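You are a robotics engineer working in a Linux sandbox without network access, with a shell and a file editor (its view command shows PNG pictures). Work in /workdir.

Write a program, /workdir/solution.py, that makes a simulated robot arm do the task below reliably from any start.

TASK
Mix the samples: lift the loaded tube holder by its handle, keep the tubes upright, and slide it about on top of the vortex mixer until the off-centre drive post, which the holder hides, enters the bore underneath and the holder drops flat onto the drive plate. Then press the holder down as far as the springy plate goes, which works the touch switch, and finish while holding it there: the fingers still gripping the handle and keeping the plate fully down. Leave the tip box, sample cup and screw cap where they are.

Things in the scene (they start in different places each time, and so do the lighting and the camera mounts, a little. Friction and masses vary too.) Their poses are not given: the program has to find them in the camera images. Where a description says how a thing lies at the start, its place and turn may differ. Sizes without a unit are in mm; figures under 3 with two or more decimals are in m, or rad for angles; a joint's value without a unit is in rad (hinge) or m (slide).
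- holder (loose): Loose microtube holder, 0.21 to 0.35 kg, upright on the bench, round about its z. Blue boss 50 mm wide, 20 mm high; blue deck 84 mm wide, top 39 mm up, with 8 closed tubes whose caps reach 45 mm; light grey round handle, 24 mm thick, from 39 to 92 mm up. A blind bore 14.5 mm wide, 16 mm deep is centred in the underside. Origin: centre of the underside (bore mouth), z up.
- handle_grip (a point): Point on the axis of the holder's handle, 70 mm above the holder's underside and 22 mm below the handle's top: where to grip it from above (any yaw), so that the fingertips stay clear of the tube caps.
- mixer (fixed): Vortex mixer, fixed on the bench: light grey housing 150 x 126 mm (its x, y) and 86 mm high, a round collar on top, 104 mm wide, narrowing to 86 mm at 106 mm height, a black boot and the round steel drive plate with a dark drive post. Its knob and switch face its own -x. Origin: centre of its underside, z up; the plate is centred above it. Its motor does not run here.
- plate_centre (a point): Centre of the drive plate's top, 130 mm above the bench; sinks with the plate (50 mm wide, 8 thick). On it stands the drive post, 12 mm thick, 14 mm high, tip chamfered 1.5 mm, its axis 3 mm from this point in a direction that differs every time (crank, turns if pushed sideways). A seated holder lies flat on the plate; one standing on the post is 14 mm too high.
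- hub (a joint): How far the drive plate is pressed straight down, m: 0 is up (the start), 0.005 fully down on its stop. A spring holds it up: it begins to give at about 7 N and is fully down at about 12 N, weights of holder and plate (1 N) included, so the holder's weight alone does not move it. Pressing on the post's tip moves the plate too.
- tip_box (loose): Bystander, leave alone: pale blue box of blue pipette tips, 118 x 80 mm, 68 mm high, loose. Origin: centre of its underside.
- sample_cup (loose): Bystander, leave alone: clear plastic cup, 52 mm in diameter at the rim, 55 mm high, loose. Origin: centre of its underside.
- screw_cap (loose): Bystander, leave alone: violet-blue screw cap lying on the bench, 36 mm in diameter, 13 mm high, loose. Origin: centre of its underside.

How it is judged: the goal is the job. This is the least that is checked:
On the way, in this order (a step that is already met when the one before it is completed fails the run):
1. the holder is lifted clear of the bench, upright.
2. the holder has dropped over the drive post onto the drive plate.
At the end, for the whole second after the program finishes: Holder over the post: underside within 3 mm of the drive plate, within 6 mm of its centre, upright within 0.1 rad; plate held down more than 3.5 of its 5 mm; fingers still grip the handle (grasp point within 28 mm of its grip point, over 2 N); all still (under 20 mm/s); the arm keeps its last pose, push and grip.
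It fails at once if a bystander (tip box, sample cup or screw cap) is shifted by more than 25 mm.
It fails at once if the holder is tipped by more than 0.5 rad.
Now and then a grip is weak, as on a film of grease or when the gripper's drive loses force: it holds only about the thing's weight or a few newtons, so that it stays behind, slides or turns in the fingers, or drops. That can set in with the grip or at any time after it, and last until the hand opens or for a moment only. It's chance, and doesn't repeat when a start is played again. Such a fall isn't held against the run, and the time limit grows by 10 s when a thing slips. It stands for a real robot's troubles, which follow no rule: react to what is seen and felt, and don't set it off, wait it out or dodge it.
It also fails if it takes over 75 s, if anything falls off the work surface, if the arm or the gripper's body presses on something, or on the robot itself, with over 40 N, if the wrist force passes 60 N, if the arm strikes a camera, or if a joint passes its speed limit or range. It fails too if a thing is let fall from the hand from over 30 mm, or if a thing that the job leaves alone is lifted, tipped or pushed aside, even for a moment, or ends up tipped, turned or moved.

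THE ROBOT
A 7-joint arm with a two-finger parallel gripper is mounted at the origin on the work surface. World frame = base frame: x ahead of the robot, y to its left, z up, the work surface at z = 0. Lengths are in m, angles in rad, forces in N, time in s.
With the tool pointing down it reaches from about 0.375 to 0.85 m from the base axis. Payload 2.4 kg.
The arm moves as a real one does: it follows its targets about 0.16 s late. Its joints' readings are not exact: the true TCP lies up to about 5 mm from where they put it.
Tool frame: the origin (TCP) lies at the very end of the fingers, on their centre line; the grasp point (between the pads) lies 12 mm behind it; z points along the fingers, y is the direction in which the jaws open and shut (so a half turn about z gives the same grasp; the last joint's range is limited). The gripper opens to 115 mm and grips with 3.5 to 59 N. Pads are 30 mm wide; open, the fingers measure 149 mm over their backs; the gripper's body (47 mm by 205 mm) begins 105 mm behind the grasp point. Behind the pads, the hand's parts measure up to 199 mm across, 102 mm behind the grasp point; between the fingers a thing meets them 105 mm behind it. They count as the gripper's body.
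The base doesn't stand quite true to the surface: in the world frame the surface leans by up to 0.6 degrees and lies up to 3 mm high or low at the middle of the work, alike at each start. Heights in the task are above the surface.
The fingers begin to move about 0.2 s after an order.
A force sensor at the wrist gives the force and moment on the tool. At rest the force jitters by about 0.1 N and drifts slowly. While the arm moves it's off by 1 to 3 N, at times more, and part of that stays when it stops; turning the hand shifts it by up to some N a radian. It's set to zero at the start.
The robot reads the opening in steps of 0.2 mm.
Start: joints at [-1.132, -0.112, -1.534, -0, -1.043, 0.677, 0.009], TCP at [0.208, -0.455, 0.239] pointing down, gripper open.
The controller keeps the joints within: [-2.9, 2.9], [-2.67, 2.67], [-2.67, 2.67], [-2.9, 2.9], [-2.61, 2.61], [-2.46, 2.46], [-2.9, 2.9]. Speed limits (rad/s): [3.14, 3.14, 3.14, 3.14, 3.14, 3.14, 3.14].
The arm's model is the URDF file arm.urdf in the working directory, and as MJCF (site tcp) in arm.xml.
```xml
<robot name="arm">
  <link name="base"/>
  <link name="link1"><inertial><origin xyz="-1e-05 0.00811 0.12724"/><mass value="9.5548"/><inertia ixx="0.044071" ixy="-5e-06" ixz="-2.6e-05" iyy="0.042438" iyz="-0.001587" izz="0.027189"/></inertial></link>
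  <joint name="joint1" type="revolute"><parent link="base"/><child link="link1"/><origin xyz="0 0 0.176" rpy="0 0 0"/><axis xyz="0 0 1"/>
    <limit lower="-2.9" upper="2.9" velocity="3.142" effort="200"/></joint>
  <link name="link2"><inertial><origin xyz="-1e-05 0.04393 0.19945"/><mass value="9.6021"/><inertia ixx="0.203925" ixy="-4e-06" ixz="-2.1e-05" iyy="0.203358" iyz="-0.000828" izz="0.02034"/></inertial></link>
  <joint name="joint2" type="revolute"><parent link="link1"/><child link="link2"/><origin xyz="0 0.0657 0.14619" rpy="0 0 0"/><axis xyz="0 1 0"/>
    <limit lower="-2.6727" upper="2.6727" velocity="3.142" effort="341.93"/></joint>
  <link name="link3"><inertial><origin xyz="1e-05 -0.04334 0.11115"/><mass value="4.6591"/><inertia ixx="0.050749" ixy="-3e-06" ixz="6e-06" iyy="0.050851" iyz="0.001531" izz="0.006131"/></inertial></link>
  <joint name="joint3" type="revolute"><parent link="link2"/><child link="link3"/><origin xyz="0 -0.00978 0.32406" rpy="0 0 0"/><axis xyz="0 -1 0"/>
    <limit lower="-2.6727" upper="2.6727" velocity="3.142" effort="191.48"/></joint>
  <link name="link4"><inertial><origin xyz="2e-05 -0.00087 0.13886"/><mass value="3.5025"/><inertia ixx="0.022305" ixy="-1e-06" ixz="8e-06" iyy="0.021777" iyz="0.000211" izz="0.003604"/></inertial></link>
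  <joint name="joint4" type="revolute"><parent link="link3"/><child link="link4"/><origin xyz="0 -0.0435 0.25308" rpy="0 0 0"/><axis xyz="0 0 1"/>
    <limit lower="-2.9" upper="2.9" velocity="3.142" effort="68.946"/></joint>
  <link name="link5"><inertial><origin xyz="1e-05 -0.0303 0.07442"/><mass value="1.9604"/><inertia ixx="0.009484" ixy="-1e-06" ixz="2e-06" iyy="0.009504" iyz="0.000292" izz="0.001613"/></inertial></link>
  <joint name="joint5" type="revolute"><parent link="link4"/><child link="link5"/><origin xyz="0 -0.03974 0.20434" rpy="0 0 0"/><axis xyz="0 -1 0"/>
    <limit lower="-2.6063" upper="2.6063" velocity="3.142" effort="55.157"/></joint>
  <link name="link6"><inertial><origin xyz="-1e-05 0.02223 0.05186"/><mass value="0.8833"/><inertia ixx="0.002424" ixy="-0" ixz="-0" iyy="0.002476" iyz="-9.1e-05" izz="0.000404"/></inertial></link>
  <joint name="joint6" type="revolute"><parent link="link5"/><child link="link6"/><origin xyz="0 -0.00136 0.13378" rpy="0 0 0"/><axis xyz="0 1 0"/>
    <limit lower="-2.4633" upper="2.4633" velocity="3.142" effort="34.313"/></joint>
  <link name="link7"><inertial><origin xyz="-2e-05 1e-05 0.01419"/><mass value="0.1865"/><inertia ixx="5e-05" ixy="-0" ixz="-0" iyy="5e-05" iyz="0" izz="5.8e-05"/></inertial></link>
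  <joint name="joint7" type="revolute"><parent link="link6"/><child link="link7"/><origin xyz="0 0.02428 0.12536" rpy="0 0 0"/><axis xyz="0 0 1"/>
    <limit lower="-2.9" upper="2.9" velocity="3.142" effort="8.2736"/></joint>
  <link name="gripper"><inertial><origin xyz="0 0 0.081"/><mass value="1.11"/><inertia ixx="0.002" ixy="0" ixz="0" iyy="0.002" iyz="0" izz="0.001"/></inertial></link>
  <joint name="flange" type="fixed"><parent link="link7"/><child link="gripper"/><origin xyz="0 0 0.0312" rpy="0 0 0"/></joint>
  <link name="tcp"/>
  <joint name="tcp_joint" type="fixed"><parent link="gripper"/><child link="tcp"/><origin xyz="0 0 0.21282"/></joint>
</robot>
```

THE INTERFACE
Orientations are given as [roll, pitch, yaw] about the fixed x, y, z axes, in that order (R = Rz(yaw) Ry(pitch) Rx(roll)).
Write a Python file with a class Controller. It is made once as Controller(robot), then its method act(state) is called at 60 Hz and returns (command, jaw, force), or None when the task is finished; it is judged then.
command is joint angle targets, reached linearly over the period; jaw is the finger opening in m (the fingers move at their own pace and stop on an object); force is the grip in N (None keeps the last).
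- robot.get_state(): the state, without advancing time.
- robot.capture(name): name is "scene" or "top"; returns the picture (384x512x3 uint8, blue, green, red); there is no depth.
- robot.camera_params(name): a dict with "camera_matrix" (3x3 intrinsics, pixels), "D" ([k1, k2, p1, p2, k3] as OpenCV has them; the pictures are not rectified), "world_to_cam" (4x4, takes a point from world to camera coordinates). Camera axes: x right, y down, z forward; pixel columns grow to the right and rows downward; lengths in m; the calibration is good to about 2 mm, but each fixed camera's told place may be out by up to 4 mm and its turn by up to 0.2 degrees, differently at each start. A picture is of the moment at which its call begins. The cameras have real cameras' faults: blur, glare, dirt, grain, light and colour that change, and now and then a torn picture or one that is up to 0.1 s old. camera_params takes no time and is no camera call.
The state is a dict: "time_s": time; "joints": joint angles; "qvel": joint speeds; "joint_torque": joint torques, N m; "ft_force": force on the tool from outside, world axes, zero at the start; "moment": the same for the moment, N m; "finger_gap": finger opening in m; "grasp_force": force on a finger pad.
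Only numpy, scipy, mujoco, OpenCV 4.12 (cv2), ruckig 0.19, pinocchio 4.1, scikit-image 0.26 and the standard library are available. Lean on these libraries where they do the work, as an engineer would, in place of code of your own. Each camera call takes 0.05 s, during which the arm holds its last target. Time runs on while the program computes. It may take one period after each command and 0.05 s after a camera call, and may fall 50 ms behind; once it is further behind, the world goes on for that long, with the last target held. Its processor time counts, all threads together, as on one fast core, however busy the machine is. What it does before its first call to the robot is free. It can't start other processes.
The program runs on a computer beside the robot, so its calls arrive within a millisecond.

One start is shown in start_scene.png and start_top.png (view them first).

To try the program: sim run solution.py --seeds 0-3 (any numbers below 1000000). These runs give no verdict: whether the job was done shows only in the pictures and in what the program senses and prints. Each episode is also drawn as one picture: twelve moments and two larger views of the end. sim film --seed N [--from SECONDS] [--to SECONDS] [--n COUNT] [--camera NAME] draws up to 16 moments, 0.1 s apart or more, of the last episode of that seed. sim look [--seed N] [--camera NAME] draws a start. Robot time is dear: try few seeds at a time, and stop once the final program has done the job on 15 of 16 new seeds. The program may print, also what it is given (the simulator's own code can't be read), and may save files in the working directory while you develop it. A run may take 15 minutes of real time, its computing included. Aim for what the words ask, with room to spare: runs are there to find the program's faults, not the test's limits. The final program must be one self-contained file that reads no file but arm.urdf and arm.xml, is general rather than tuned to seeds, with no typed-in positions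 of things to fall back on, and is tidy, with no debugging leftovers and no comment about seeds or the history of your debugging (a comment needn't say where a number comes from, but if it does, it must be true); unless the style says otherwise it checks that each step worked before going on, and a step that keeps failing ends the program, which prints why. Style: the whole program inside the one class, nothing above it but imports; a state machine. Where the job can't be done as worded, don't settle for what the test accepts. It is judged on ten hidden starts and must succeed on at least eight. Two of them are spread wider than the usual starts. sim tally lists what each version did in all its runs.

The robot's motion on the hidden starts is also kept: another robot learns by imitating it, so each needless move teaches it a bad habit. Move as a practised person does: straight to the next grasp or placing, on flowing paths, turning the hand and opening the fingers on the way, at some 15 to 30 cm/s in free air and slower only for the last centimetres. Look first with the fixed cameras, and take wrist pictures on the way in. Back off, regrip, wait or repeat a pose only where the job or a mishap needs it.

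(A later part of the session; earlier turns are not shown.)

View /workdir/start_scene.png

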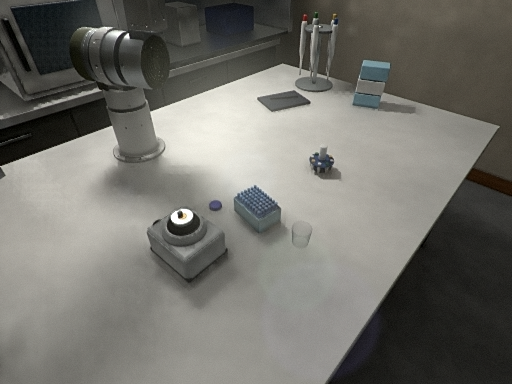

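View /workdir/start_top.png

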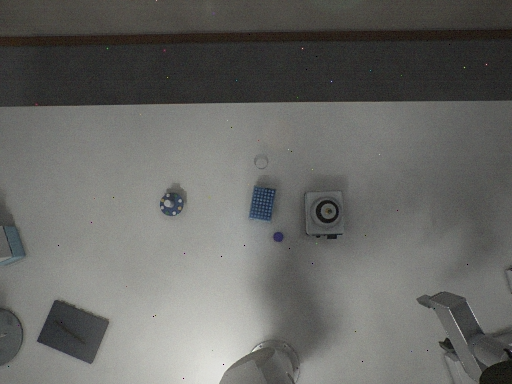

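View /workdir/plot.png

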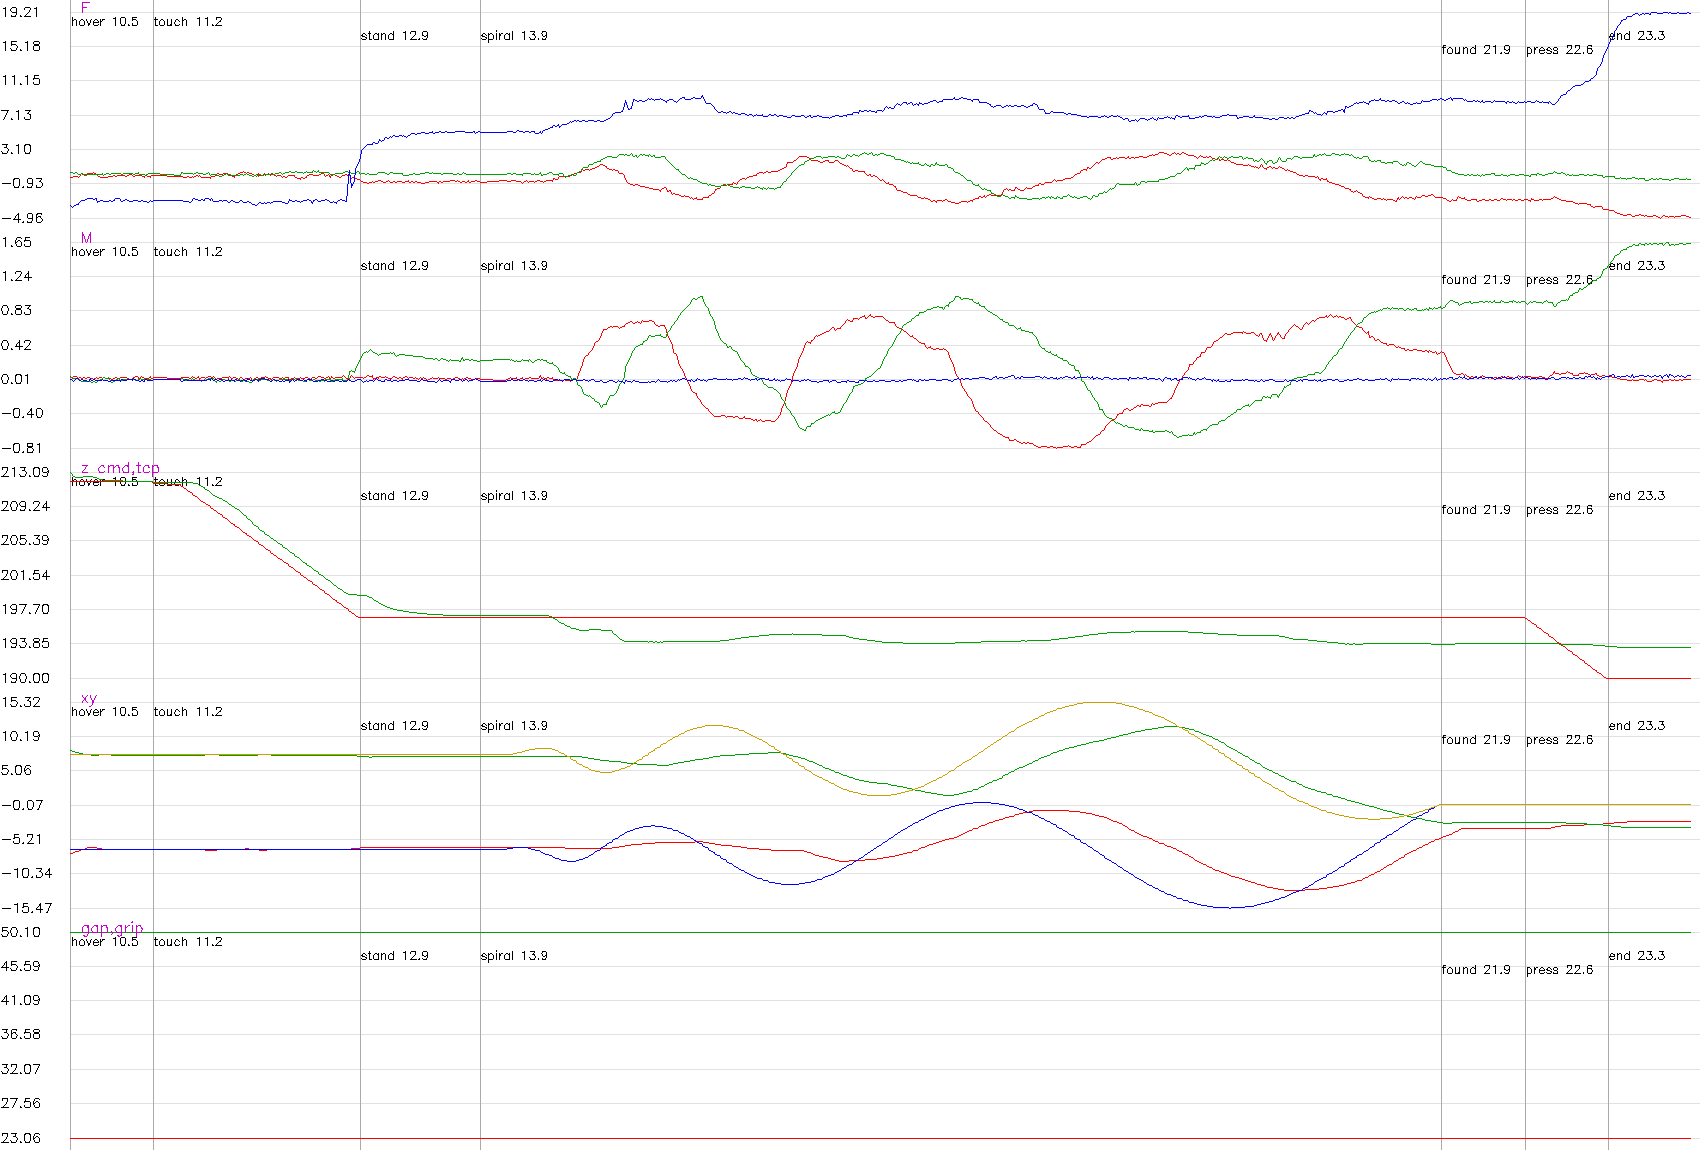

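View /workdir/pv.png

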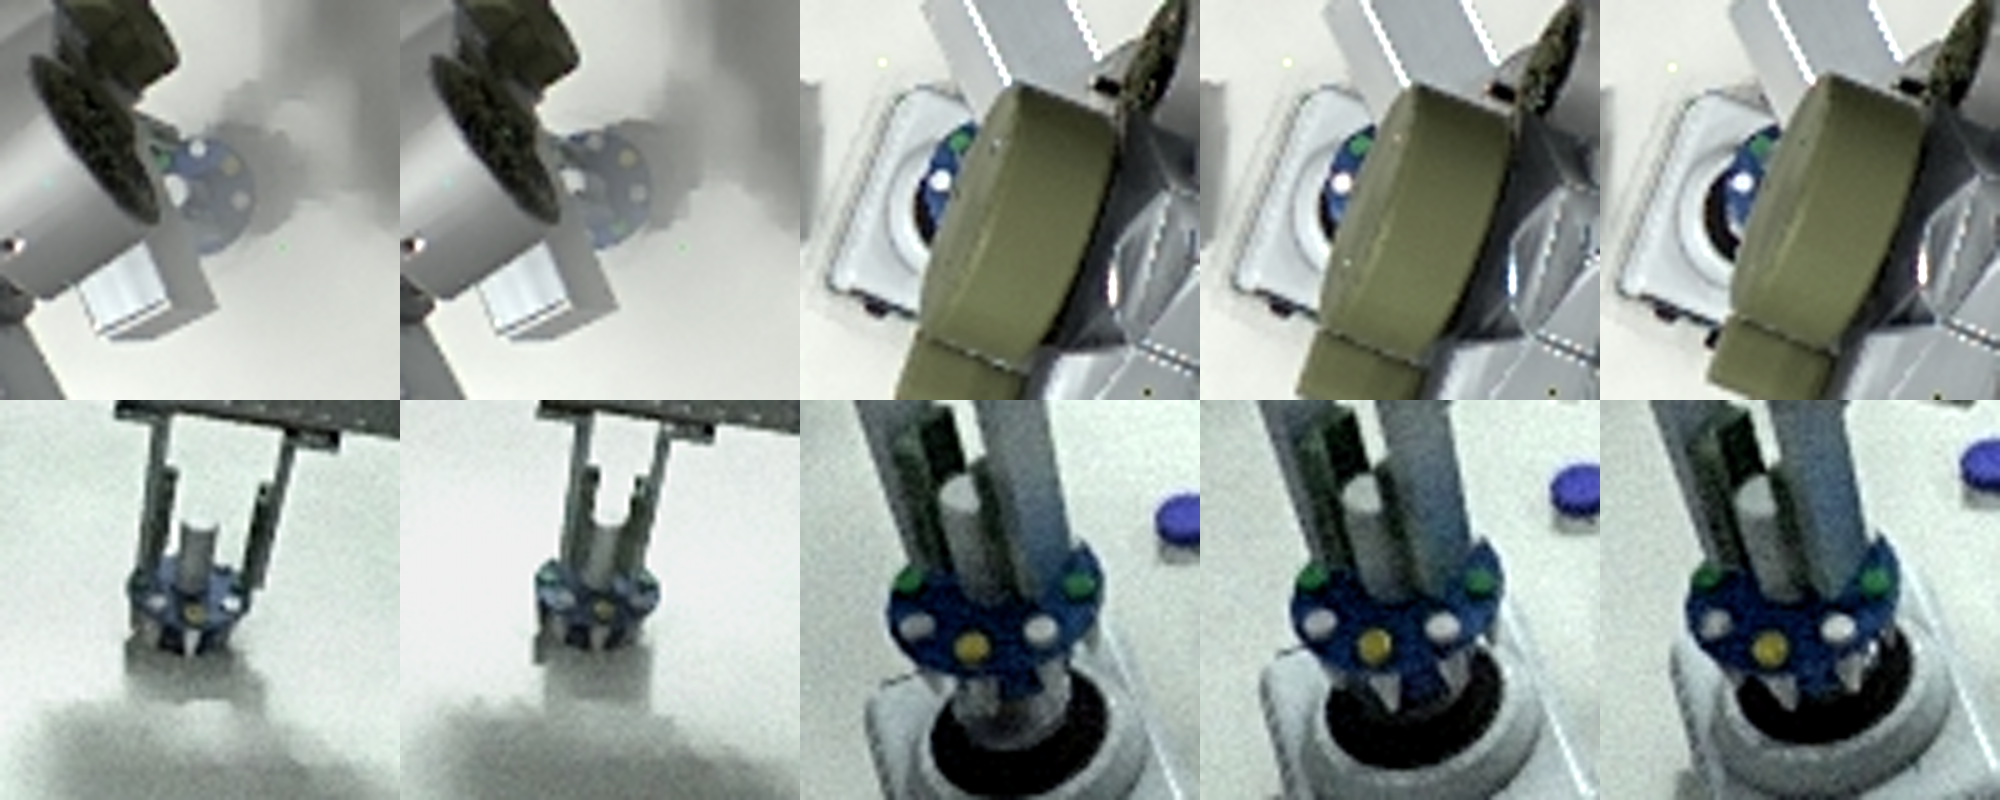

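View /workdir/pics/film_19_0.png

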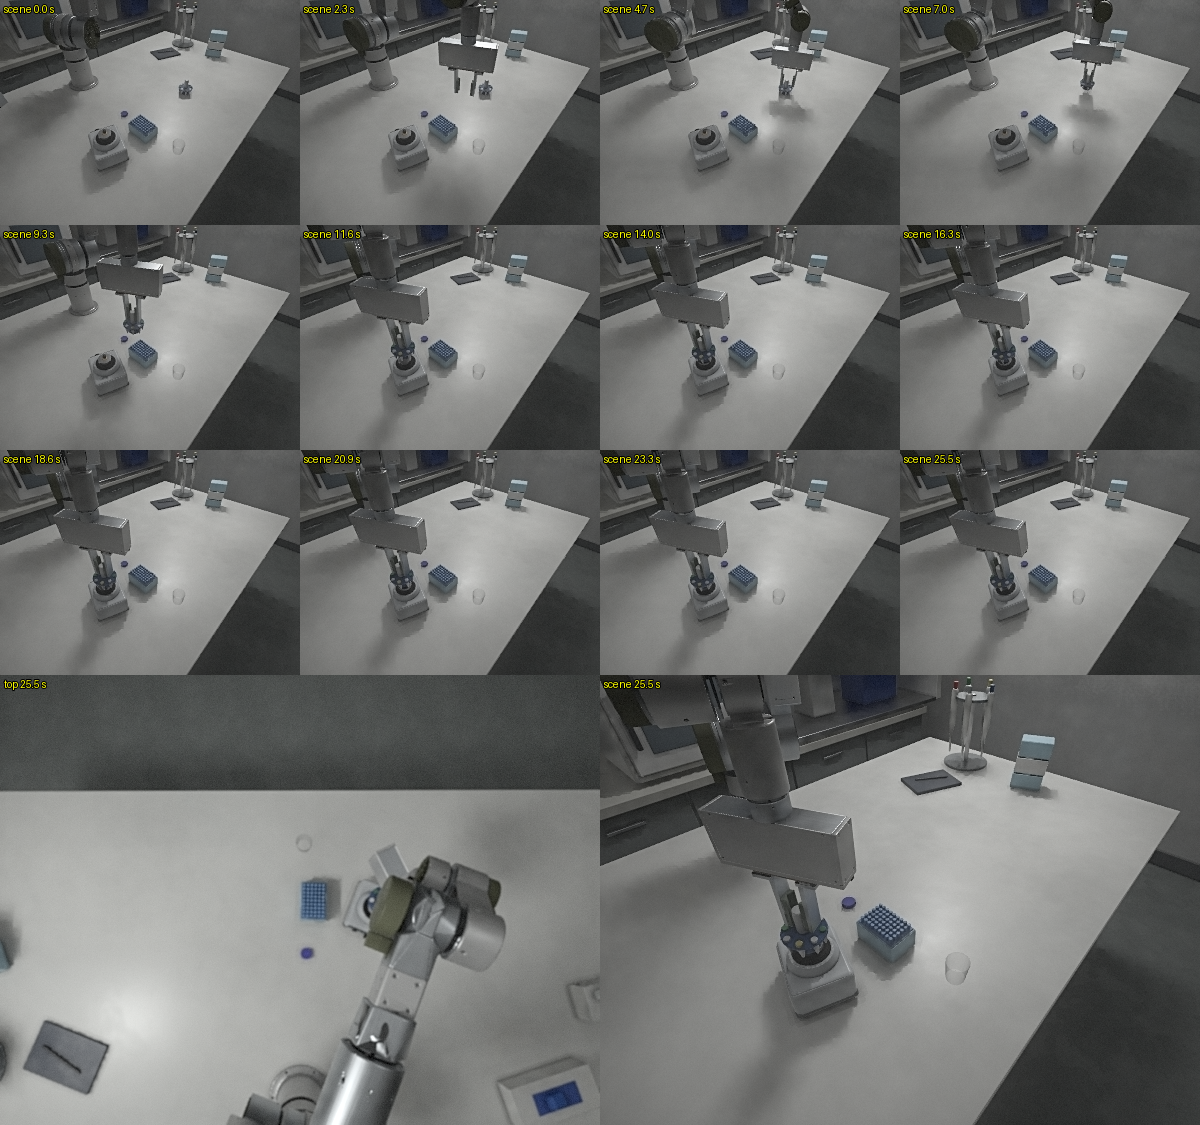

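```bash
cd /workdir; cat > j.py <<'E'
import pickle,numpy as np,sys
np.set_printoptions(linewidth=220,suppress=True,precision=2)
log,pics,info=pickle.load(open(sys.argv[1],'rb'))
for l in log[::int(sys.argv[4])]:
    if float(sys.argv[2])<l['time_s']<float(sys.argv[3]): print('%.2f %6s'%(l['time_s'],l['tag']),((l['joints']-l['q'])*1e3).round(1),((l['tcp']-l['cmd'])*1e3).round(1),l['ft_force'].round(1),l['moment'],l['joint_torque'].round(1),'%.1f %.1f'%(l['finger_gap']*1e3,l['grasp_force']))
E
python3 j.py logs/p0.pkl 9.5 25 12; python3 j.py logs/p0.pkl 4.2 5.8 2
```

```text
9.60  carry [ 60.5 -41.8 -38.3  -0.4 -18.1 -16.4  62.6] [-3.4 37.7  1.9] [ 0.9 -1.1 -2.1] [-0.08  0.01  0.  ] [ -6.4 -30.3  51.6  -2.1   5.1   1.4  -0.3] 23.1 50.0
9.80  carry [ 29.8 -29.  -26.5  -0.5 -13.  -11.5  32.4] [-3.5 19.8  1.6] [-0.3 -0.5 -2.9] [-0.08  0.03 -0.  ] [ -4.7 -33.1  51.4  -2.    5.2   1.4  -0.3] 23.1 50.0
10.00  carry [ 3.5 -6.6 -2.6 -0.5 -3.8 -0.3  5.2] [-1.3  2.5  2.2] [-0.1 -0.7 -3.4] [-0.12  0.03  0.01] [ -4.5 -40.6  49.3  -1.6   5.    1.4  -0.3] 23.1 50.0
10.20  carry [ 1.4 -2.5 11.6 -0.1 -3.7 11.3  0.3] [-0.4  1.   7.5] [-0.2  0.3 -3.3] [ 0.02  0.01 -0.  ] [ -8.9 -35.9  32.6  -1.5   5.3  -1.2  -0.3] 23.1 50.0
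10.40  hover [ 1.  -1.1  8.3 -0.1 -1.6  6.3 -0. ] [0.7 0.3 5. ] [-0.1  0.5 -3.2] [ 0.03 -0.   -0.01] [ -9.  -35.7  32.8  -1.4   5.2  -1.3  -0.3] 23.1 50.0
10.60  hover [ 0.3  0.1  1.1 -0.1 -0.3  1.2 -0. ] [-0.   0.2  0.5] [ 0.2  0.2 -2.9] [ 0.02 -0.02  0.01] [ -8.9 -36.9  32.8  -1.3   5.1  -1.3  -0.3] 23.1 50.0
10.80  hover [ 0.   0.2  0.4 -0.1  0.   0.5 -0. ] [ 0.  -0.   0.2] [-0.2  0.2 -3. ] [ 0.02  0.03 -0.  ] [ -8.9 -37.5  32.6  -1.2   5.1  -1.4  -0.3] 23.1 50.0
11.00  hover [-0.   0.1  0.2 -0.1  0.1  0.1 -0. ] [ 0.  -0.1  0. ] [ 0.1  0.3 -3.1] [0.01 0.01 0.01] [ -8.9 -38.   32.4  -1.1   5.   -1.4  -0.3] 23.1 50.0
11.20  touch [-0.   0.1  0.3 -0.1 -0.   0.3 -0. ] [-0.  -0.1  0.1] [ 0.   0.3 -2.9] [0.03 0.01 0.01] [ -8.9 -38.5  32.3  -1.    5.   -1.4  -0.3] 23.1 50.0
11.60  touch [-0.  -0.4  2.7 -0.1 -0.9  2.1 -0. ] [-0.  -0.1  1.6] [-0.1  0.2 -2.8] [ 0.03 -0.02 -0.01] [ -8.9 -37.8  31.8  -0.9   5.3  -1.4  -0.3] 23.1 50.0
11.80  touch [-0.  -0.8  2.7 -0.1 -0.8  2.3 -0. ] [ 0.  -0.1  1.9] [ 0.2  0.2 -2.9] [ 0.04 -0.01  0.  ] [ -8.9 -34.7  32.2  -0.8   5.1  -1.4  -0.3] 23.1 50.0
12.00  touch [-0.  -0.7  2.7 -0.1 -0.7  2.3 -0. ] [ 0.1 -0.1  1.8] [ 0.3  0.  -3.2] [ 0.03 -0.02 -0.01] [ -8.8 -35.4  32.2  -0.7   5.1  -1.4  -0.3] 23.1 50.0
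12.20  touch [-0.  -0.4  2.7 -0.1 -0.7  2.3 -0. ] [-0.  -0.1  1.6] [ 0.2  0.1 -3. ] [0.04 0.   0.01] [ -8.8 -35.4  32.3  -0.6   5.1  -1.4  -0.3] 23.1 50.0
12.40  touch [-0.  -0.4  2.7 -0.1 -0.8  2.3 -0. ] [-0.  -0.1  1.6] [-0.4  0.4 -3. ] [ 0.02 -0.    0.01] [ -8.8 -35.4  32.3  -0.5   5.1  -1.4  -0.2] 23.1 50.0
12.60  touch [-0.  -0.4  2.6 -0.1 -0.8  2.3 -0. ] [-0.  -0.1  1.6] [ 0.3  0.4 -2.9] [ 0.04 -0.01  0.01] [ -8.7 -35.4  32.3  -0.5   5.1  -1.4  -0.2] 23.1 50.0
12.80  touch [-0.  -0.5  2.6 -0.1 -0.8  2.3 -0. ] [-0.  -0.1  1.6] [ 0.1  0.5 -3. ] [ 0.03 -0.01 -0.01] [ -8.7 -35.5  32.3  -0.4   5.1  -1.4  -0.2] 23.1 50.0
13.00  stand [-0.1 -1.3  2.7 -0.4 -0.3  2.2  0. ] [ 0.3 -0.3  2.2] [-0.8  0.2  3.6] [ 0.04  0.37 -0.  ] [ -8.6 -30.6  28.9  -0.2   5.   -1.9  -0.2] 23.1 50.0
13.20  stand [-0.1 -0.6  0.9 -0.3  0.2  0.5  0. ] [ 0.3 -0.3  0.9] [-0.7  0.3  4.7] [0.04 0.33 0.  ] [ -8.5 -31.6  28.9   0.1   4.9  -1.8  -0.2] 23.1 50.0
13.40  stand [-0.  -0.3  0.5 -0.3  0.3 -0.  -0. ] [ 0.3 -0.3  0.4] [-0.8  0.2  4.9] [ 0.01  0.28 -0.02] [ -8.4 -31.2  28.6   0.3   4.7  -1.7  -0.2] 23.1 50.0
13.60  stand [-0.  -0.1  0.2 -0.3  0.4 -0.2 -0. ] [ 0.3 -0.3  0.2] [-0.8  0.2  5.1] [ 0.03  0.25 -0.02] [ -8.3 -31.1  28.4   0.6   4.5  -1.7  -0.2] 23.1 50.0
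13.80  stand [-0.  -0.1  0.2 -0.3  0.4 -0.2 -0. ] [ 0.3 -0.3  0.2] [-0.8  0.1  5.1] [0.03 0.25 0.01] [ -8.3 -31.   28.4   0.6   4.5  -1.7  -0.2] 23.1 50.0
14.20 spiral [-0.4 -0.5 -0.2 -0.3  0.2 -0.4 -0.4] [ 0.1 -0.4  0.2] [-0.6  0.2  5.1] [0.02 0.22 0.  ] [ -8.1 -30.6  28.6   0.6   4.5  -1.7  -0.2] 23.1 50.0
14.40 spiral [-1.3  1.4  1.7 -0.3  1.   0.4 -1.3] [ 0.5 -1.2  0.2] [-0.6  0.2  5. ] [ 0.02  0.25 -0.  ] [ -4.9 -32.1  28.    0.6   4.5  -1.7   0. ] 23.1 50.0
14.60 spiral [ 0.6  4.2  2.8 -0.3  2.4  0.   0.6] [ 1.8 -0.5 -0.7] [-0.1  0.2  6. ] [-0.    0.09 -0.01] [ -6.8 -47.9  27.7   0.6   3.6  -1.4   0.1] 23.1 50.0
14.80 spiral [ 2.8  0.9 -2.   0.3  1.4 -2.9  2.7] [ 1.3  1.4 -1.5] [0.7 1.  6.4] [ 0.3  -0.18 -0.  ] [ -9.7 -46.9  29.    0.3   3.4  -1.2  -0.3] 23.1 50.0
15.00 spiral [ 0.7 -5.2 -8.5  1.7 -0.6 -5.4  0.2] [-0.9  1.6 -1.5] [0.8 2.2 6.9] [ 0.64 -0.19  0.  ] [-10.1 -27.2  44.5  -0.4   4.2  -0.2  -0.3] 23.1 50.0
15.20 spiral [-2.7 -3.6 -8.7  1.5 -1.5 -5.6 -3.1] [-2.3 -0.1 -2.8] [-1.2  2.3  9. ] [ 0.68  0.36 -0.  ] [ -3.7 -29.9  45.3  -0.4   5.    0.6   0. ] 23.1 50.0
15.40 spiral [-6.6  0.3 -4.7  1.3 -0.6 -2.9 -4.6] [-2.5 -2.6 -2.8] [-1.6  2.2  9. ] [0.64 0.53 0.01] [  7.6 -30.5  45.   -0.4   5.2   0.4   0.3] 23.1 50.0
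15.60 spiral [-7.9  5.1  0.4  0.5  1.2 -0.6 -3.8] [-1.4 -4.3 -2.8] [-2.4  0.1  9.1] [0.13 0.82 0.02] [  8.8 -46.4  36.6  -0.4   4.4  -0.1   0.3] 23.1 50.0
15.80 spiral [-6.9 10.8  6.2 -0.2  3.9  2.1 -2.2] [ 0.8 -4.9 -2.8] [-2.6 -0.9  8.5] [-0.33  0.89 -0.01] [  9.7 -63.5  26.5  -0.4   2.7  -1.3   0.3] 23.1 50.0
16.00 spiral [-5.  10.9  6.2 -0.1  6.9  1.9 -0.2] [ 2.6 -4.2 -2.5] [-1.  -1.2  7.5] [-0.43  0.41  0.01] [  7.4 -61.7  27.   -0.4   0.7  -1.6   0.2] 23.1 50.0
16.20 spiral [-1.6  8.9  4.5  0.   7.9 -0.6  2.7] [ 4.2 -2.6 -2.2] [ 0.1 -1.5  7. ] [-0.48  0.06  0.01] [ -0.7 -60.8  26.7  -0.4   0.   -1.2  -0.3] 23.1 50.0
16.40 spiral [ 2.3  6.3  2.1  0.2  7.7 -2.7  3.3] [ 5.  -0.3 -2. ] [ 0.4 -1.4  7. ] [-0.46 -0.13  0.01] [ -9.  -60.3  26.6  -0.4  -0.3  -0.9  -0.3] 23.1 50.0
16.60 spiral [ 3.7  3.4 -0.8  1.5  6.9 -4.5  3.4] [ 4.9  1.2 -1.9] [2.3 1.3 7. ] [ 0.33 -0.59 -0.01] [-10.2 -55.9  28.8  -0.4  -0.1  -0.7  -0.3] 23.1 50.0
16.80 spiral [ 3.3 -1.4 -6.   1.7  4.6 -6.1  2.6] [ 2.8  1.9 -2. ] [1.8 2.2 6.9] [ 0.58 -0.42 -0.  ] [-10.3 -36.8  39.1  -0.4   0.9  -0.   -0.3] 23.1 50.0
17.00 spiral [  2.2  -5.8 -10.7   1.8   1.6  -8.1   1.5] [ 0.5  2.1 -2.2] [0.9 2.3 7.2] [ 0.7  -0.16 -0.01] [-10.4 -28.2  45.5  -0.4   2.6   1.1  -0.3] 23.1 50.0
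17.20 spiral [  0.8  -6.1 -11.4   1.7  -1.4  -7.7   0.1] [-1.5  1.9 -2.7] [0.  2.4 7.6] [ 0.75  0.09 -0.01] [-10.2 -29.3  45.6  -0.4   4.6   0.9  -0.3] 23.1 50.0
17.40 spiral [ -1.3  -5.5 -10.9   1.3  -2.9  -5.5  -1.8] [-3.3  1.1 -2.9] [-1.7  1.9  8.5] [ 0.63  0.53 -0.01] [ -6.5 -29.7  45.7  -0.4   5.2   0.4  -0.1] 23.1 50.0
17.60 spiral [-4.4 -4.2 -9.5  0.8 -3.1 -3.9 -4. ] [-4.3 -0.8 -2.9] [-2.6  1.2  8.4] [ 0.44  0.81 -0.  ] [  1.1 -30.   45.6  -0.4   5.5   0.1   0.3] 23.1 50.0
17.80 spiral [-8.1 -2.5 -7.7  0.7 -2.4 -3.  -4.7] [-4.6 -3.2 -2.9] [-2.8  1.3  9. ] [0.36 0.89 0.01] [  9.2 -30.3  45.4  -0.4   5.5   0.1   0.3] 23.1 50.0
18.00 spiral [-9.7 -0.5 -5.6 -0.2 -1.3 -2.7 -5.1] [-4.1 -4.8 -2.9] [-2.9 -0.6  9. ] [-0.22  0.97  0.01] [  9.9 -30.6  45.2  -0.4   5.3   0.2   0.3] 23.1 50.0
18.20 spiral [-9.9  2.  -3.  -0.5  0.4 -2.3 -5. ] [-2.7 -5.7 -2.8] [-2.3 -2.1  8.1] [-0.58  0.78  0.03] [ 10.3 -36.7  42.1  -0.4   4.8   0.    0.3] 23.1 50.0
18.40 spiral [-9.5  6.2  1.6 -0.6  2.4 -0.9 -4.5] [-0.9 -6.1 -2.7] [-1.5 -2.6  8.1] [-0.73  0.6   0.03] [ 10.3 -53.7  32.6  -0.4   3.9  -0.6   0.3] 23.1 50.0
18.60 spiral [-8.7 10.6  6.1 -0.6  5.1  1.1 -3.7] [ 1.2 -6.4 -2.6] [-1.  -2.6  7.8] [-0.79  0.38  0.03] [ 10.3 -63.5  26.4  -0.4   2.4  -1.6   0.3] 23.1 50.0
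18.80 spiral [-7.6 11.4  7.  -0.5  7.8  0.5 -2.8] [ 3.1 -6.3 -2.4] [-0.4 -2.4  7.2] [-0.8   0.23  0.05] [ 10.  -62.4  26.4  -0.4   0.6  -1.2   0.3] 23.1 50.0
19.00 spiral [-6.4 11.4  7.3 -0.2  9.9 -0.9 -1.8] [ 5.  -6.1 -2. ] [ 0.9 -2.8  7. ] [-0.73 -0.14  0.02] [  9.6 -61.9  26.1  -0.4  -0.4  -0.8   0.3] 23.1 50.0
19.20 spiral [-4.6 10.9  7.1  0.4 10.7 -2.5 -0.2] [ 6.3 -5.1 -1.7] [ 2.1 -1.4  7. ] [-0.46 -0.49  0.02] [  6.6 -61.3  25.8  -0.4  -0.8  -0.5   0.1] 23.1 50.0
19.40 spiral [-2.  10.   6.2  0.6 10.5 -3.   2.1] [ 6.8 -3.5 -1.7] [ 2.1 -1.1  6.4] [-0.3  -0.59  0.03] [  0.2 -60.8  25.9  -0.4  -0.9  -0.4  -0.3] 23.1 50.0
19.60 spiral [ 1.4  8.7  4.9  0.7 10.  -3.6  2.7] [ 7.1 -1.4 -1.6] [ 2.7 -0.4  6.7] [-0.26 -0.61 -0.01] [ -8.8 -60.4  26.   -0.4  -0.9  -0.4  -0.3] 23.1 50.0
19.80 spiral [ 3.7  7.2  3.3  1.2  9.2 -3.8  3.3] [ 6.9  0.4 -1.7] [2.5 0.9 6.9] [ 0.1  -0.66  0.03] [ -9.9 -60.1  26.2  -0.4  -0.7  -0.5  -0.3] 23.1 50.0
20.00 spiral [ 4.3  5.6  1.5  1.6  7.8 -3.6  3.5] [ 5.9  1.3 -1.8] [2.2 1.8 7. ] [ 0.4  -0.54  0.  ] [-10.3 -60.   26.5  -0.4  -0.4  -0.8  -0.3] 23.1 50.0
20.20 spiral [ 4.3  3.7 -0.7  1.7  6.4 -3.9  3.5] [ 4.7  1.8 -2. ] [1.6 2.2 7.1] [ 0.57 -0.4  -0.01] [-10.4 -55.2  28.9  -0.4  -0.   -0.6  -0.3] 23.1 50.0
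20.40 spiral [ 3.9  0.1 -4.4  1.5  4.7 -5.1  3.1] [ 3.1  2.  -2.1] [0.8 1.7 6.9] [ 0.53 -0.24 -0.01] [-10.2 -41.1  36.6  -0.4   0.8  -0.1  -0.3] 23.1 50.0
20.60 spiral [ 3.2 -4.5 -9.2  1.4  2.6 -6.9  2.5] [ 1.2  2.3 -2.2] [0.9 1.6 6.9] [ 0.5  -0.13 -0.01] [-10.1 -26.8  45.9  -0.4   2.    0.7  -0.3] 23.1 50.0
20.80 spiral [  2.3  -5.6 -10.8   1.5  -0.   -7.7   1.8] [-0.4  2.5 -2.6] [0.1 2.1 7.3] [0.69 0.04 0.01] [ -9.8 -28.6  45.7  -0.4   3.7   1.   -0.3] 23.1 50.0
21.00 spiral [  1.6  -6.1 -11.5   1.6  -2.4  -6.9   0.9] [-2.1  2.7 -2.8] [-0.9  2.4  7.6] [0.79 0.23 0.  ] [-10.  -29.   45.9  -0.4   4.9   0.7  -0.3] 23.1 50.0
21.20 spiral [  0.6  -6.2 -11.7   1.3  -3.6  -5.3   0. ] [-3.5  2.4 -3. ] [-1.9  2.3  8.3] [0.7  0.6  0.01] [ -9.6 -29.2  46.   -0.4   5.4   0.3  -0.3] 23.1 50.0
21.40 spiral [ -0.8  -6.  -11.5   0.8  -4.   -4.4  -1.2] [-4.3  1.6 -3. ] [-2.6  1.8  8.9] [0.48 0.83 0.01] [ -7.4 -29.4  45.9  -0.4   5.6   0.1  -0.2] 23.1 50.0
21.60 spiral [ -2.9  -5.4 -10.8   0.7  -3.7  -4.3  -3.3] [-4.5  0.2 -3. ] [-2.5  1.3  8.7] [0.38 0.85 0.01] [ -2.3 -29.8  45.8  -0.4   5.6   0.1   0.3] 23.1 50.0
21.80 spiral [ -5.7  -4.5 -10.    0.6  -3.2  -4.1  -4. ] [-4.8 -1.5 -3. ] [-2.4  1.3  8.7] [ 0.35  0.86 -0.  ] [  5.  -30.3  45.7  -0.4   5.5   0.2   0.3] 23.1 50.0
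22.00  found [-7.2 -2.1 -7.6  0.3 -2.3 -3.  -3.2] [-4.4 -2.8 -3. ] [-3.   0.6  9.1] [0.17 0.95 0.03] [  9.2 -31.2  45.5  -0.4   5.5   0.1   0.3] 23.1 50.0
22.20  found [-6.3 -0.6 -5.9  0.2 -1.6 -2.6 -2. ] [-3.6 -2.7 -3. ] [-2.8  0.1  8.8] [0.03 0.94 0.03] [  9.2 -30.8  45.5  -0.4   5.5   0.2   0.3] 23.1 50.0
22.40  found [-6.3 -0.5 -5.8  0.2 -1.5 -2.5 -1.9] [-3.6 -2.7 -3. ] [-2.9  0.1  8.7] [0.02 0.93 0.04] [  9.2 -30.6  45.6  -0.4   5.5   0.2   0.3] 23.1 50.0
22.60  found [-6.3 -0.5 -5.8  0.2 -1.6 -2.6 -1.9] [-3.6 -2.7 -3. ] [-2.8  0.2  8.6] [0.03 0.94 0.05] [  9.2 -30.6  45.7  -0.4   5.5   0.2   0.3] 23.1 50.0
22.80  press [-6.3 -1.1 -2.9  0.2 -2.4  0.  -1.9] [-3.6 -2.7 -1.2] [-2.8  0.1  8.6] [0.03 0.96 0.01] [  9.2 -29.2  41.9  -0.4   5.7  -0.2   0.3] 23.1 50.0
23.00  press [-6.4 -1.2  0.4  0.2 -2.3  3.  -1.9] [-3.1 -2.8  0.8] [-3.   0.1 10.1] [0.08 1.01 0.02] [  9.2 -30.   33.5  -0.4   5.5  -1.5   0.3] 23.1 50.0
23.20  press [-6.4 -1.5  3.7  0.1 -2.7  6.2 -1.9] [-3.  -2.9  2.7] [-3.7  0.1 11.5] [0.07 1.19 0.04] [  9.2 -29.2  25.4  -0.4   5.6  -2.8   0.3] 23.1 50.0
23.40    end [-6.5 -2.2  4.1 -0.3 -2.   6.6 -2. ] [-2.7 -3.3  3.5] [-4.4 -0.3 17.6] [0.02 1.5  0.04] [  9.2 -26.2  23.8  -0.4   5.5  -3.3   0.3] 23.1 50.1
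23.60    end [-6.5 -2.4  3.8 -0.4 -1.7  6.3 -2. ] [-2.6 -3.5  3.4] [-4.7 -0.3 19. ] [0.   1.62 0.06] [  9.2 -26.1  23.   -0.4   5.6  -3.4   0.3] 23.1 50.1
23.80    end [-6.5 -2.4  3.8 -0.4 -1.7  6.2 -2. ] [-2.6 -3.4  3.4] [-4.8 -0.4 19.1] [-0.    1.65  0.07] [  9.2 -26.1  22.9  -0.4   5.6  -3.4   0.3] 23.1 50.1
24.00    end [-6.5 -2.4  3.8 -0.4 -1.7  6.3 -2. ] [-2.6 -3.5  3.4] [-4.9 -0.5 19. ] [0.01 1.63 0.06] [  9.2 -26.1  22.9  -0.4   5.6  -3.4   0.3] 23.1 50.1
4.23    app [  0.  -12.5  15.2  -0.1 -10.6  18.4   0. ] [-0.3 -0.2 15.5] [ 0.1 -0.4 -0.2] [ 0.01 -0.01  0.  ] [  8.5 -47.   31.1  -3.5   4.6  -1.4   0.3] 52.0 0.0
4.27    app [ -0.  -11.3  13.4  -0.1  -9.6  16.4   0. ] [-0.3 -0.3 13.8] [ 0.2 -0.3 -0.4] [ 0.03 -0.   -0.01] [  8.5 -47.5  31.2  -3.5   4.5  -1.3   0.3] 52.0 0.0
4.30    app [-0.  -9.9 11.4 -0.1 -8.4 14.2  0. ] [-0.3 -0.3 11.9] [ 0.2  0.  -0.5] [ 0.02 -0.03 -0.  ] [  8.5 -48.1  31.4  -3.5   4.5  -1.3   0.3] 52.0 0.0
4.33    app [-0.  -8.3  9.4 -0.1 -7.1 11.9  0. ] [-0.3 -0.3  9.9] [-0.4  0.2 -0.6] [ 0.02  0.   -0.01] [  8.5 -48.7  31.5  -3.5   4.5  -1.3   0.3] 52.0 0.0
4.37    app [-0.  -6.5  7.4 -0.1 -5.7  9.5  0. ] [-0.4 -0.3  7.7] [-0.5  0.2 -0.9] [ 0.02 -0.01  0.  ] [  8.5 -49.3  31.7  -3.4   4.5  -1.3   0.3] 52.0 0.0
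4.40    app [-0.  -4.5  5.3 -0.1 -4.3  7.   0. ] [-0.4 -0.3  5.5] [-0.5  0.3 -0.7] [ 0.01 -0.02 -0.02] [  8.5 -49.9  31.8  -3.4   4.5  -1.3   0.3] 52.0 0.0
4.43    app [-0.  -2.9  3.5 -0.1 -3.   4.9  0. ] [-0.4 -0.3  3.6] [-0.2  0.4 -0.7] [ 0.03 -0.01 -0.  ] [  8.5 -50.4  32.   -3.4   4.5  -1.3   0.3] 52.0 0.0
4.47    app [-0.  -1.7  2.2 -0.1 -2.   3.3  0. ] [-0.4 -0.3  2.1] [ 0.   0.3 -0.9] [ 0.03 -0.01 -0.01] [  8.6 -50.7  32.1  -3.4   4.5  -1.3   0.3] 52.0 0.0
4.50    app [-0.  -0.9  1.3 -0.1 -1.4  2.3  0. ] [-0.4 -0.3  1.2] [ 0.1  0.1 -0.5] [ 0.02 -0.01 -0.01] [  8.6 -50.5  32.   -3.4   4.5  -1.3   0.3] 52.0 0.0
4.53    app [-0.  -0.5  0.8 -0.1 -1.   1.5  0. ] [-0.3 -0.3  0.7] [-0.1  0.2 -0.5] [-0.01 -0.    0.01] [  8.6 -49.6  31.6  -3.4   4.5  -1.3   0.3] 52.0 0.0
4.57    app [-0.  -0.3  0.6 -0.1 -0.6  1.   0. ] [-0.1 -0.2  0.5] [ 0.1  0.  -0.3] [ 0.01 -0.    0.01] [  8.6 -48.4  31.   -3.3   4.5  -1.4   0.3] 52.0 0.0
4.60    app [-0.  -0.4  0.7 -0.2 -0.3  0.6  0. ] [0.1 0.  0.6] [ 0.1  0.2 -0.1] [ 0.01 -0.02 -0.  ] [  8.6 -47.3  30.4  -3.3   4.4  -1.3   0.3] 52.0 0.0
4.63    app [ 0.  -0.5  0.8 -0.2 -0.   0.3  0. ] [0.4 0.2 0.8] [0.  0.3 0.1] [ 0.03 -0.01 -0.02] [  8.6 -47.4  30.   -3.3   4.4  -1.3   0.3] 52.0 0.0
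4.67    app [ 0.  -0.6  0.9 -0.2  0.2  0.1  0. ] [0.6 0.3 0.9] [-0.  -0.  -0.1] [ 0.05 -0.01 -0.01] [  8.6 -47.2  29.7  -3.3   4.3  -1.3   0.3] 52.0 0.0
4.70    app [ 0.  -0.6  0.9 -0.2  0.3  0.   0. ] [0.7 0.3 0.8] [-0.1  0.3  0.1] [ 0.03 -0.02  0.01] [  8.6 -47.   29.4  -3.3   4.3  -1.3   0.3] 52.0 0.0
4.73    app [-0.  -0.5  0.7 -0.2  0.2  0.   0. ] [0.6 0.3 0.7] [-0.1  0.   0. ] [0.01 0.   0.  ] [  8.6 -46.8  29.2  -3.2   4.3  -1.3   0.3] 52.0 0.0
4.77    app [ 0.  -0.4  0.6 -0.1  0.1  0.1  0. ] [0.4 0.2 0.6] [-0.4 -0.1 -0.3] [ 0.    0.01 -0.01] [  8.6 -46.6  29.4  -3.2   4.3  -1.4   0.3] 52.0 0.0
4.80    app [-0.  -0.4  0.5 -0.2  0.2  0.   0. ] [0.5 0.2 0.6] [-0.   0.2 -0.2] [0.01 0.   0.02] [  8.6 -46.4  30.1  -3.2   4.3  -1.4   0.3] 52.0 0.0
4.83    app [ 0.  -0.5  0.5 -0.2  0.2  0.   0. ] [0.5 0.2 0.6] [-0.2  0.1 -0.1] [ 0.02 -0.01  0.01] [  8.6 -46.1  29.9  -3.2   4.3  -1.4   0.3] 52.0 0.0
4.87    app [ 0.  -0.5  0.4 -0.2  0.2  0.   0. ] [0.4 0.2 0.6] [-0.2  0.   0. ] [ 0.   -0.03 -0.01] [  8.6 -45.8  29.7  -3.1   4.3  -1.4   0.3] 52.0 0.0
4.90   grip [ 0.  -0.5  0.3 -0.2  0.2  0.   0. ] [0.4 0.2 0.5] [-0.   0.2 -0.2] [ 0.02 -0.    0.01] [  8.6 -45.4  29.8  -3.1   4.3  -1.4   0.3] 52.0 0.0
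5.13   grip [ 0.  -0.4  0.2 -0.2  0.2  0.   0. ] [0.3 0.1 0.4] [-0.3  0.  -0.1] [ 0.02 -0.   -0.  ] [  8.6 -45.7  29.7  -3.    4.1  -1.4   0.3] 52.0 0.0
5.17   grip [ 0.  -0.2  0.1 -0.2  0.2 -0.   0. ] [0.3 0.1 0.2] [-0.2 -0.2 -0.2] [ 0.02 -0.01  0.01] [  8.6 -46.   29.7  -2.9   4.1  -1.4   0.2] 52.0 0.0
5.20   grip [-0.  -0.   0.1 -0.2  0.2  0.   0. ] [ 0.1 -0.   0.1] [-0.3 -0.1 -0.3] [ 0.01 -0.01 -0.01] [  8.6 -46.3  29.7  -2.9   4.1  -1.4   0.3] 52.0 0.0
5.23   grip [-0.   0.1 -0.  -0.2  0.1  0.1  0. ] [ 0.  -0.1 -0. ] [-0.2 -0.1 -0. ] [ 0.01  0.   -0.01] [  8.6 -46.6  29.6  -2.9   4.1  -1.4   0.2] 52.0 0.0
5.27   grip [ 0.   0.2  0.  -0.2  0.2  0.1  0. ] [ 0.  -0.  -0.1] [-0.1 -0.1 -0.1] [ 0.   -0.   -0.01] [  8.6 -46.7  29.6  -2.9   4.1  -1.4   0.2] 52.0 0.0
5.30   grip [ 0.   0.2  0.1 -0.2  0.2  0.   0. ] [ 0.1 -0.  -0.1] [-0.   0.2 -0.2] [ 0.04 -0.02  0.  ] [  8.6 -46.6  29.6  -2.9   4.   -1.4   0.2] 52.0 0.0
5.33   grip [-0.   0.1  0.1 -0.2  0.2  0.   0. ] [ 0.1 -0.  -0. ] [-0.2  0.  -0. ] [ 0.02 -0.01  0.01] [  8.6 -46.2  29.6  -2.8   4.   -1.4   0.2] 50.5 0.0
5.37   grip [ 0.   0.1  0.1 -0.2  0.2  0.   0. ] [ 0.1  0.  -0. ] [ 0.   0.1 -0. ] [0.03 0.01 0.01] [  8.6 -46.2  29.6  -2.8   4.   -1.4   0.2] 47.8 0.0
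5.40   grip [ 0.   0.2  0.1 -0.2  0.2  0.   0. ] [ 0.1 -0.  -0. ] [-0.2  0.3 -0.2] [ 0.02 -0.    0.01] [  8.6 -46.2  29.6  -2.8   4.   -1.4   0.2] 44.3 0.0
5.43   grip [ 0.   0.2  0.1 -0.2  0.2  0.   0. ] [ 0.1 -0.  -0.1] [-0.2  0.2 -0.2] [ 0.01 -0.01 -0.02] [  8.6 -46.2  29.6  -2.8   4.   -1.4   0.2] 40.4 0.0
5.47   grip [-0.   0.2  0.  -0.2  0.2  0.1  0. ] [ 0.1 -0.  -0.1] [-0.2  0.1 -0.1] [ 0.02 -0.01 -0.02] [  8.6 -46.2  29.6  -2.7   3.9  -1.4   0.2] 36.6 0.0
5.50   grip [ 0.   0.2  0.1 -0.1  0.   0.6  0.1] [-0.1 -0.1 -0.1] [-1.4 -0.4  1. ] [-0.08  0.23 -0.01] [  8.6 -46.2  29.6  -2.7   3.9  -1.4   0.2] 32.6 0.5
5.53   grip [ 0.   0.  -0.2 -0.2 -0.5  0.9  0. ] [-0.5 -0.4 -0.1] [-1.5 -1.   0.3] [-0.14  0.25 -0.01] [  8.6 -46.2  29.6  -2.7   3.9  -1.4   0.2] 28.4 0.5
5.57   grip [ 0.1  0.2 -0.  -0.1 -0.3  0.8  0. ] [-0.4 -0.3 -0.2] [-1.5 -0.6  0.8] [-0.11  0.24  0.  ] [  8.6 -46.2  29.6  -2.7   3.9  -1.4   0.2] 24.3 0.5
5.60   grip [ 0.   0.3 -0.  -0.2  0.4 -0.3  0. ] [ 0.2  0.1 -0.2] [ 0.6  0.5 -1.4] [ 0.06 -0.06  0.  ] [  8.6 -46.2  29.6  -2.7   3.9  -1.3   0.2] 23.1 50.0
5.63   grip [-0.   0.3  0.  -0.1  0.3 -0.4  0. ] [ 0.2  0.1 -0.1] [ 0.   0.4 -0.9] [ 0.1  -0.03  0.01] [  8.6 -46.2  29.6  -2.7   3.9  -1.2   0.2] 23.1 50.0
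5.67   grip [-0.   0.2 -0.  -0.1  0.2 -0.5  0. ] [ 0.2  0.1 -0.1] [ 0.1  0.3 -1.1] [ 0.09 -0.07  0.01] [  8.6 -46.2  29.6  -2.7   3.9  -1.2   0.2] 23.1 50.0
5.70   grip [ 0.   0.3  0.  -0.2  0.3 -0.4  0. ] [ 0.2  0.1 -0.2] [ 0.   0.4 -0.8] [ 0.02 -0.04 -0.01] [  8.6 -46.2  29.6  -2.6   3.9  -1.2   0.2] 23.1 50.0
5.73   grip [ 0.   0.2 -0.  -0.2  0.2 -0.5  0. ] [ 0.2  0.1 -0.1] [ 0.2  0.2 -0.9] [ 0.05 -0.08  0.  ] [  8.6 -46.2  29.6  -2.6   3.9  -1.2   0.2] 23.1 50.0
5.77   grip [-0.   0.3 -0.  -0.1  0.3 -0.4  0. ] [ 0.2  0.1 -0.2] [ 0.1  0.3 -1.1] [ 0.07 -0.03 -0.  ] [  8.6 -46.2  29.6  -2.6   3.9  -1.2   0.2] 23.1 50.0
```

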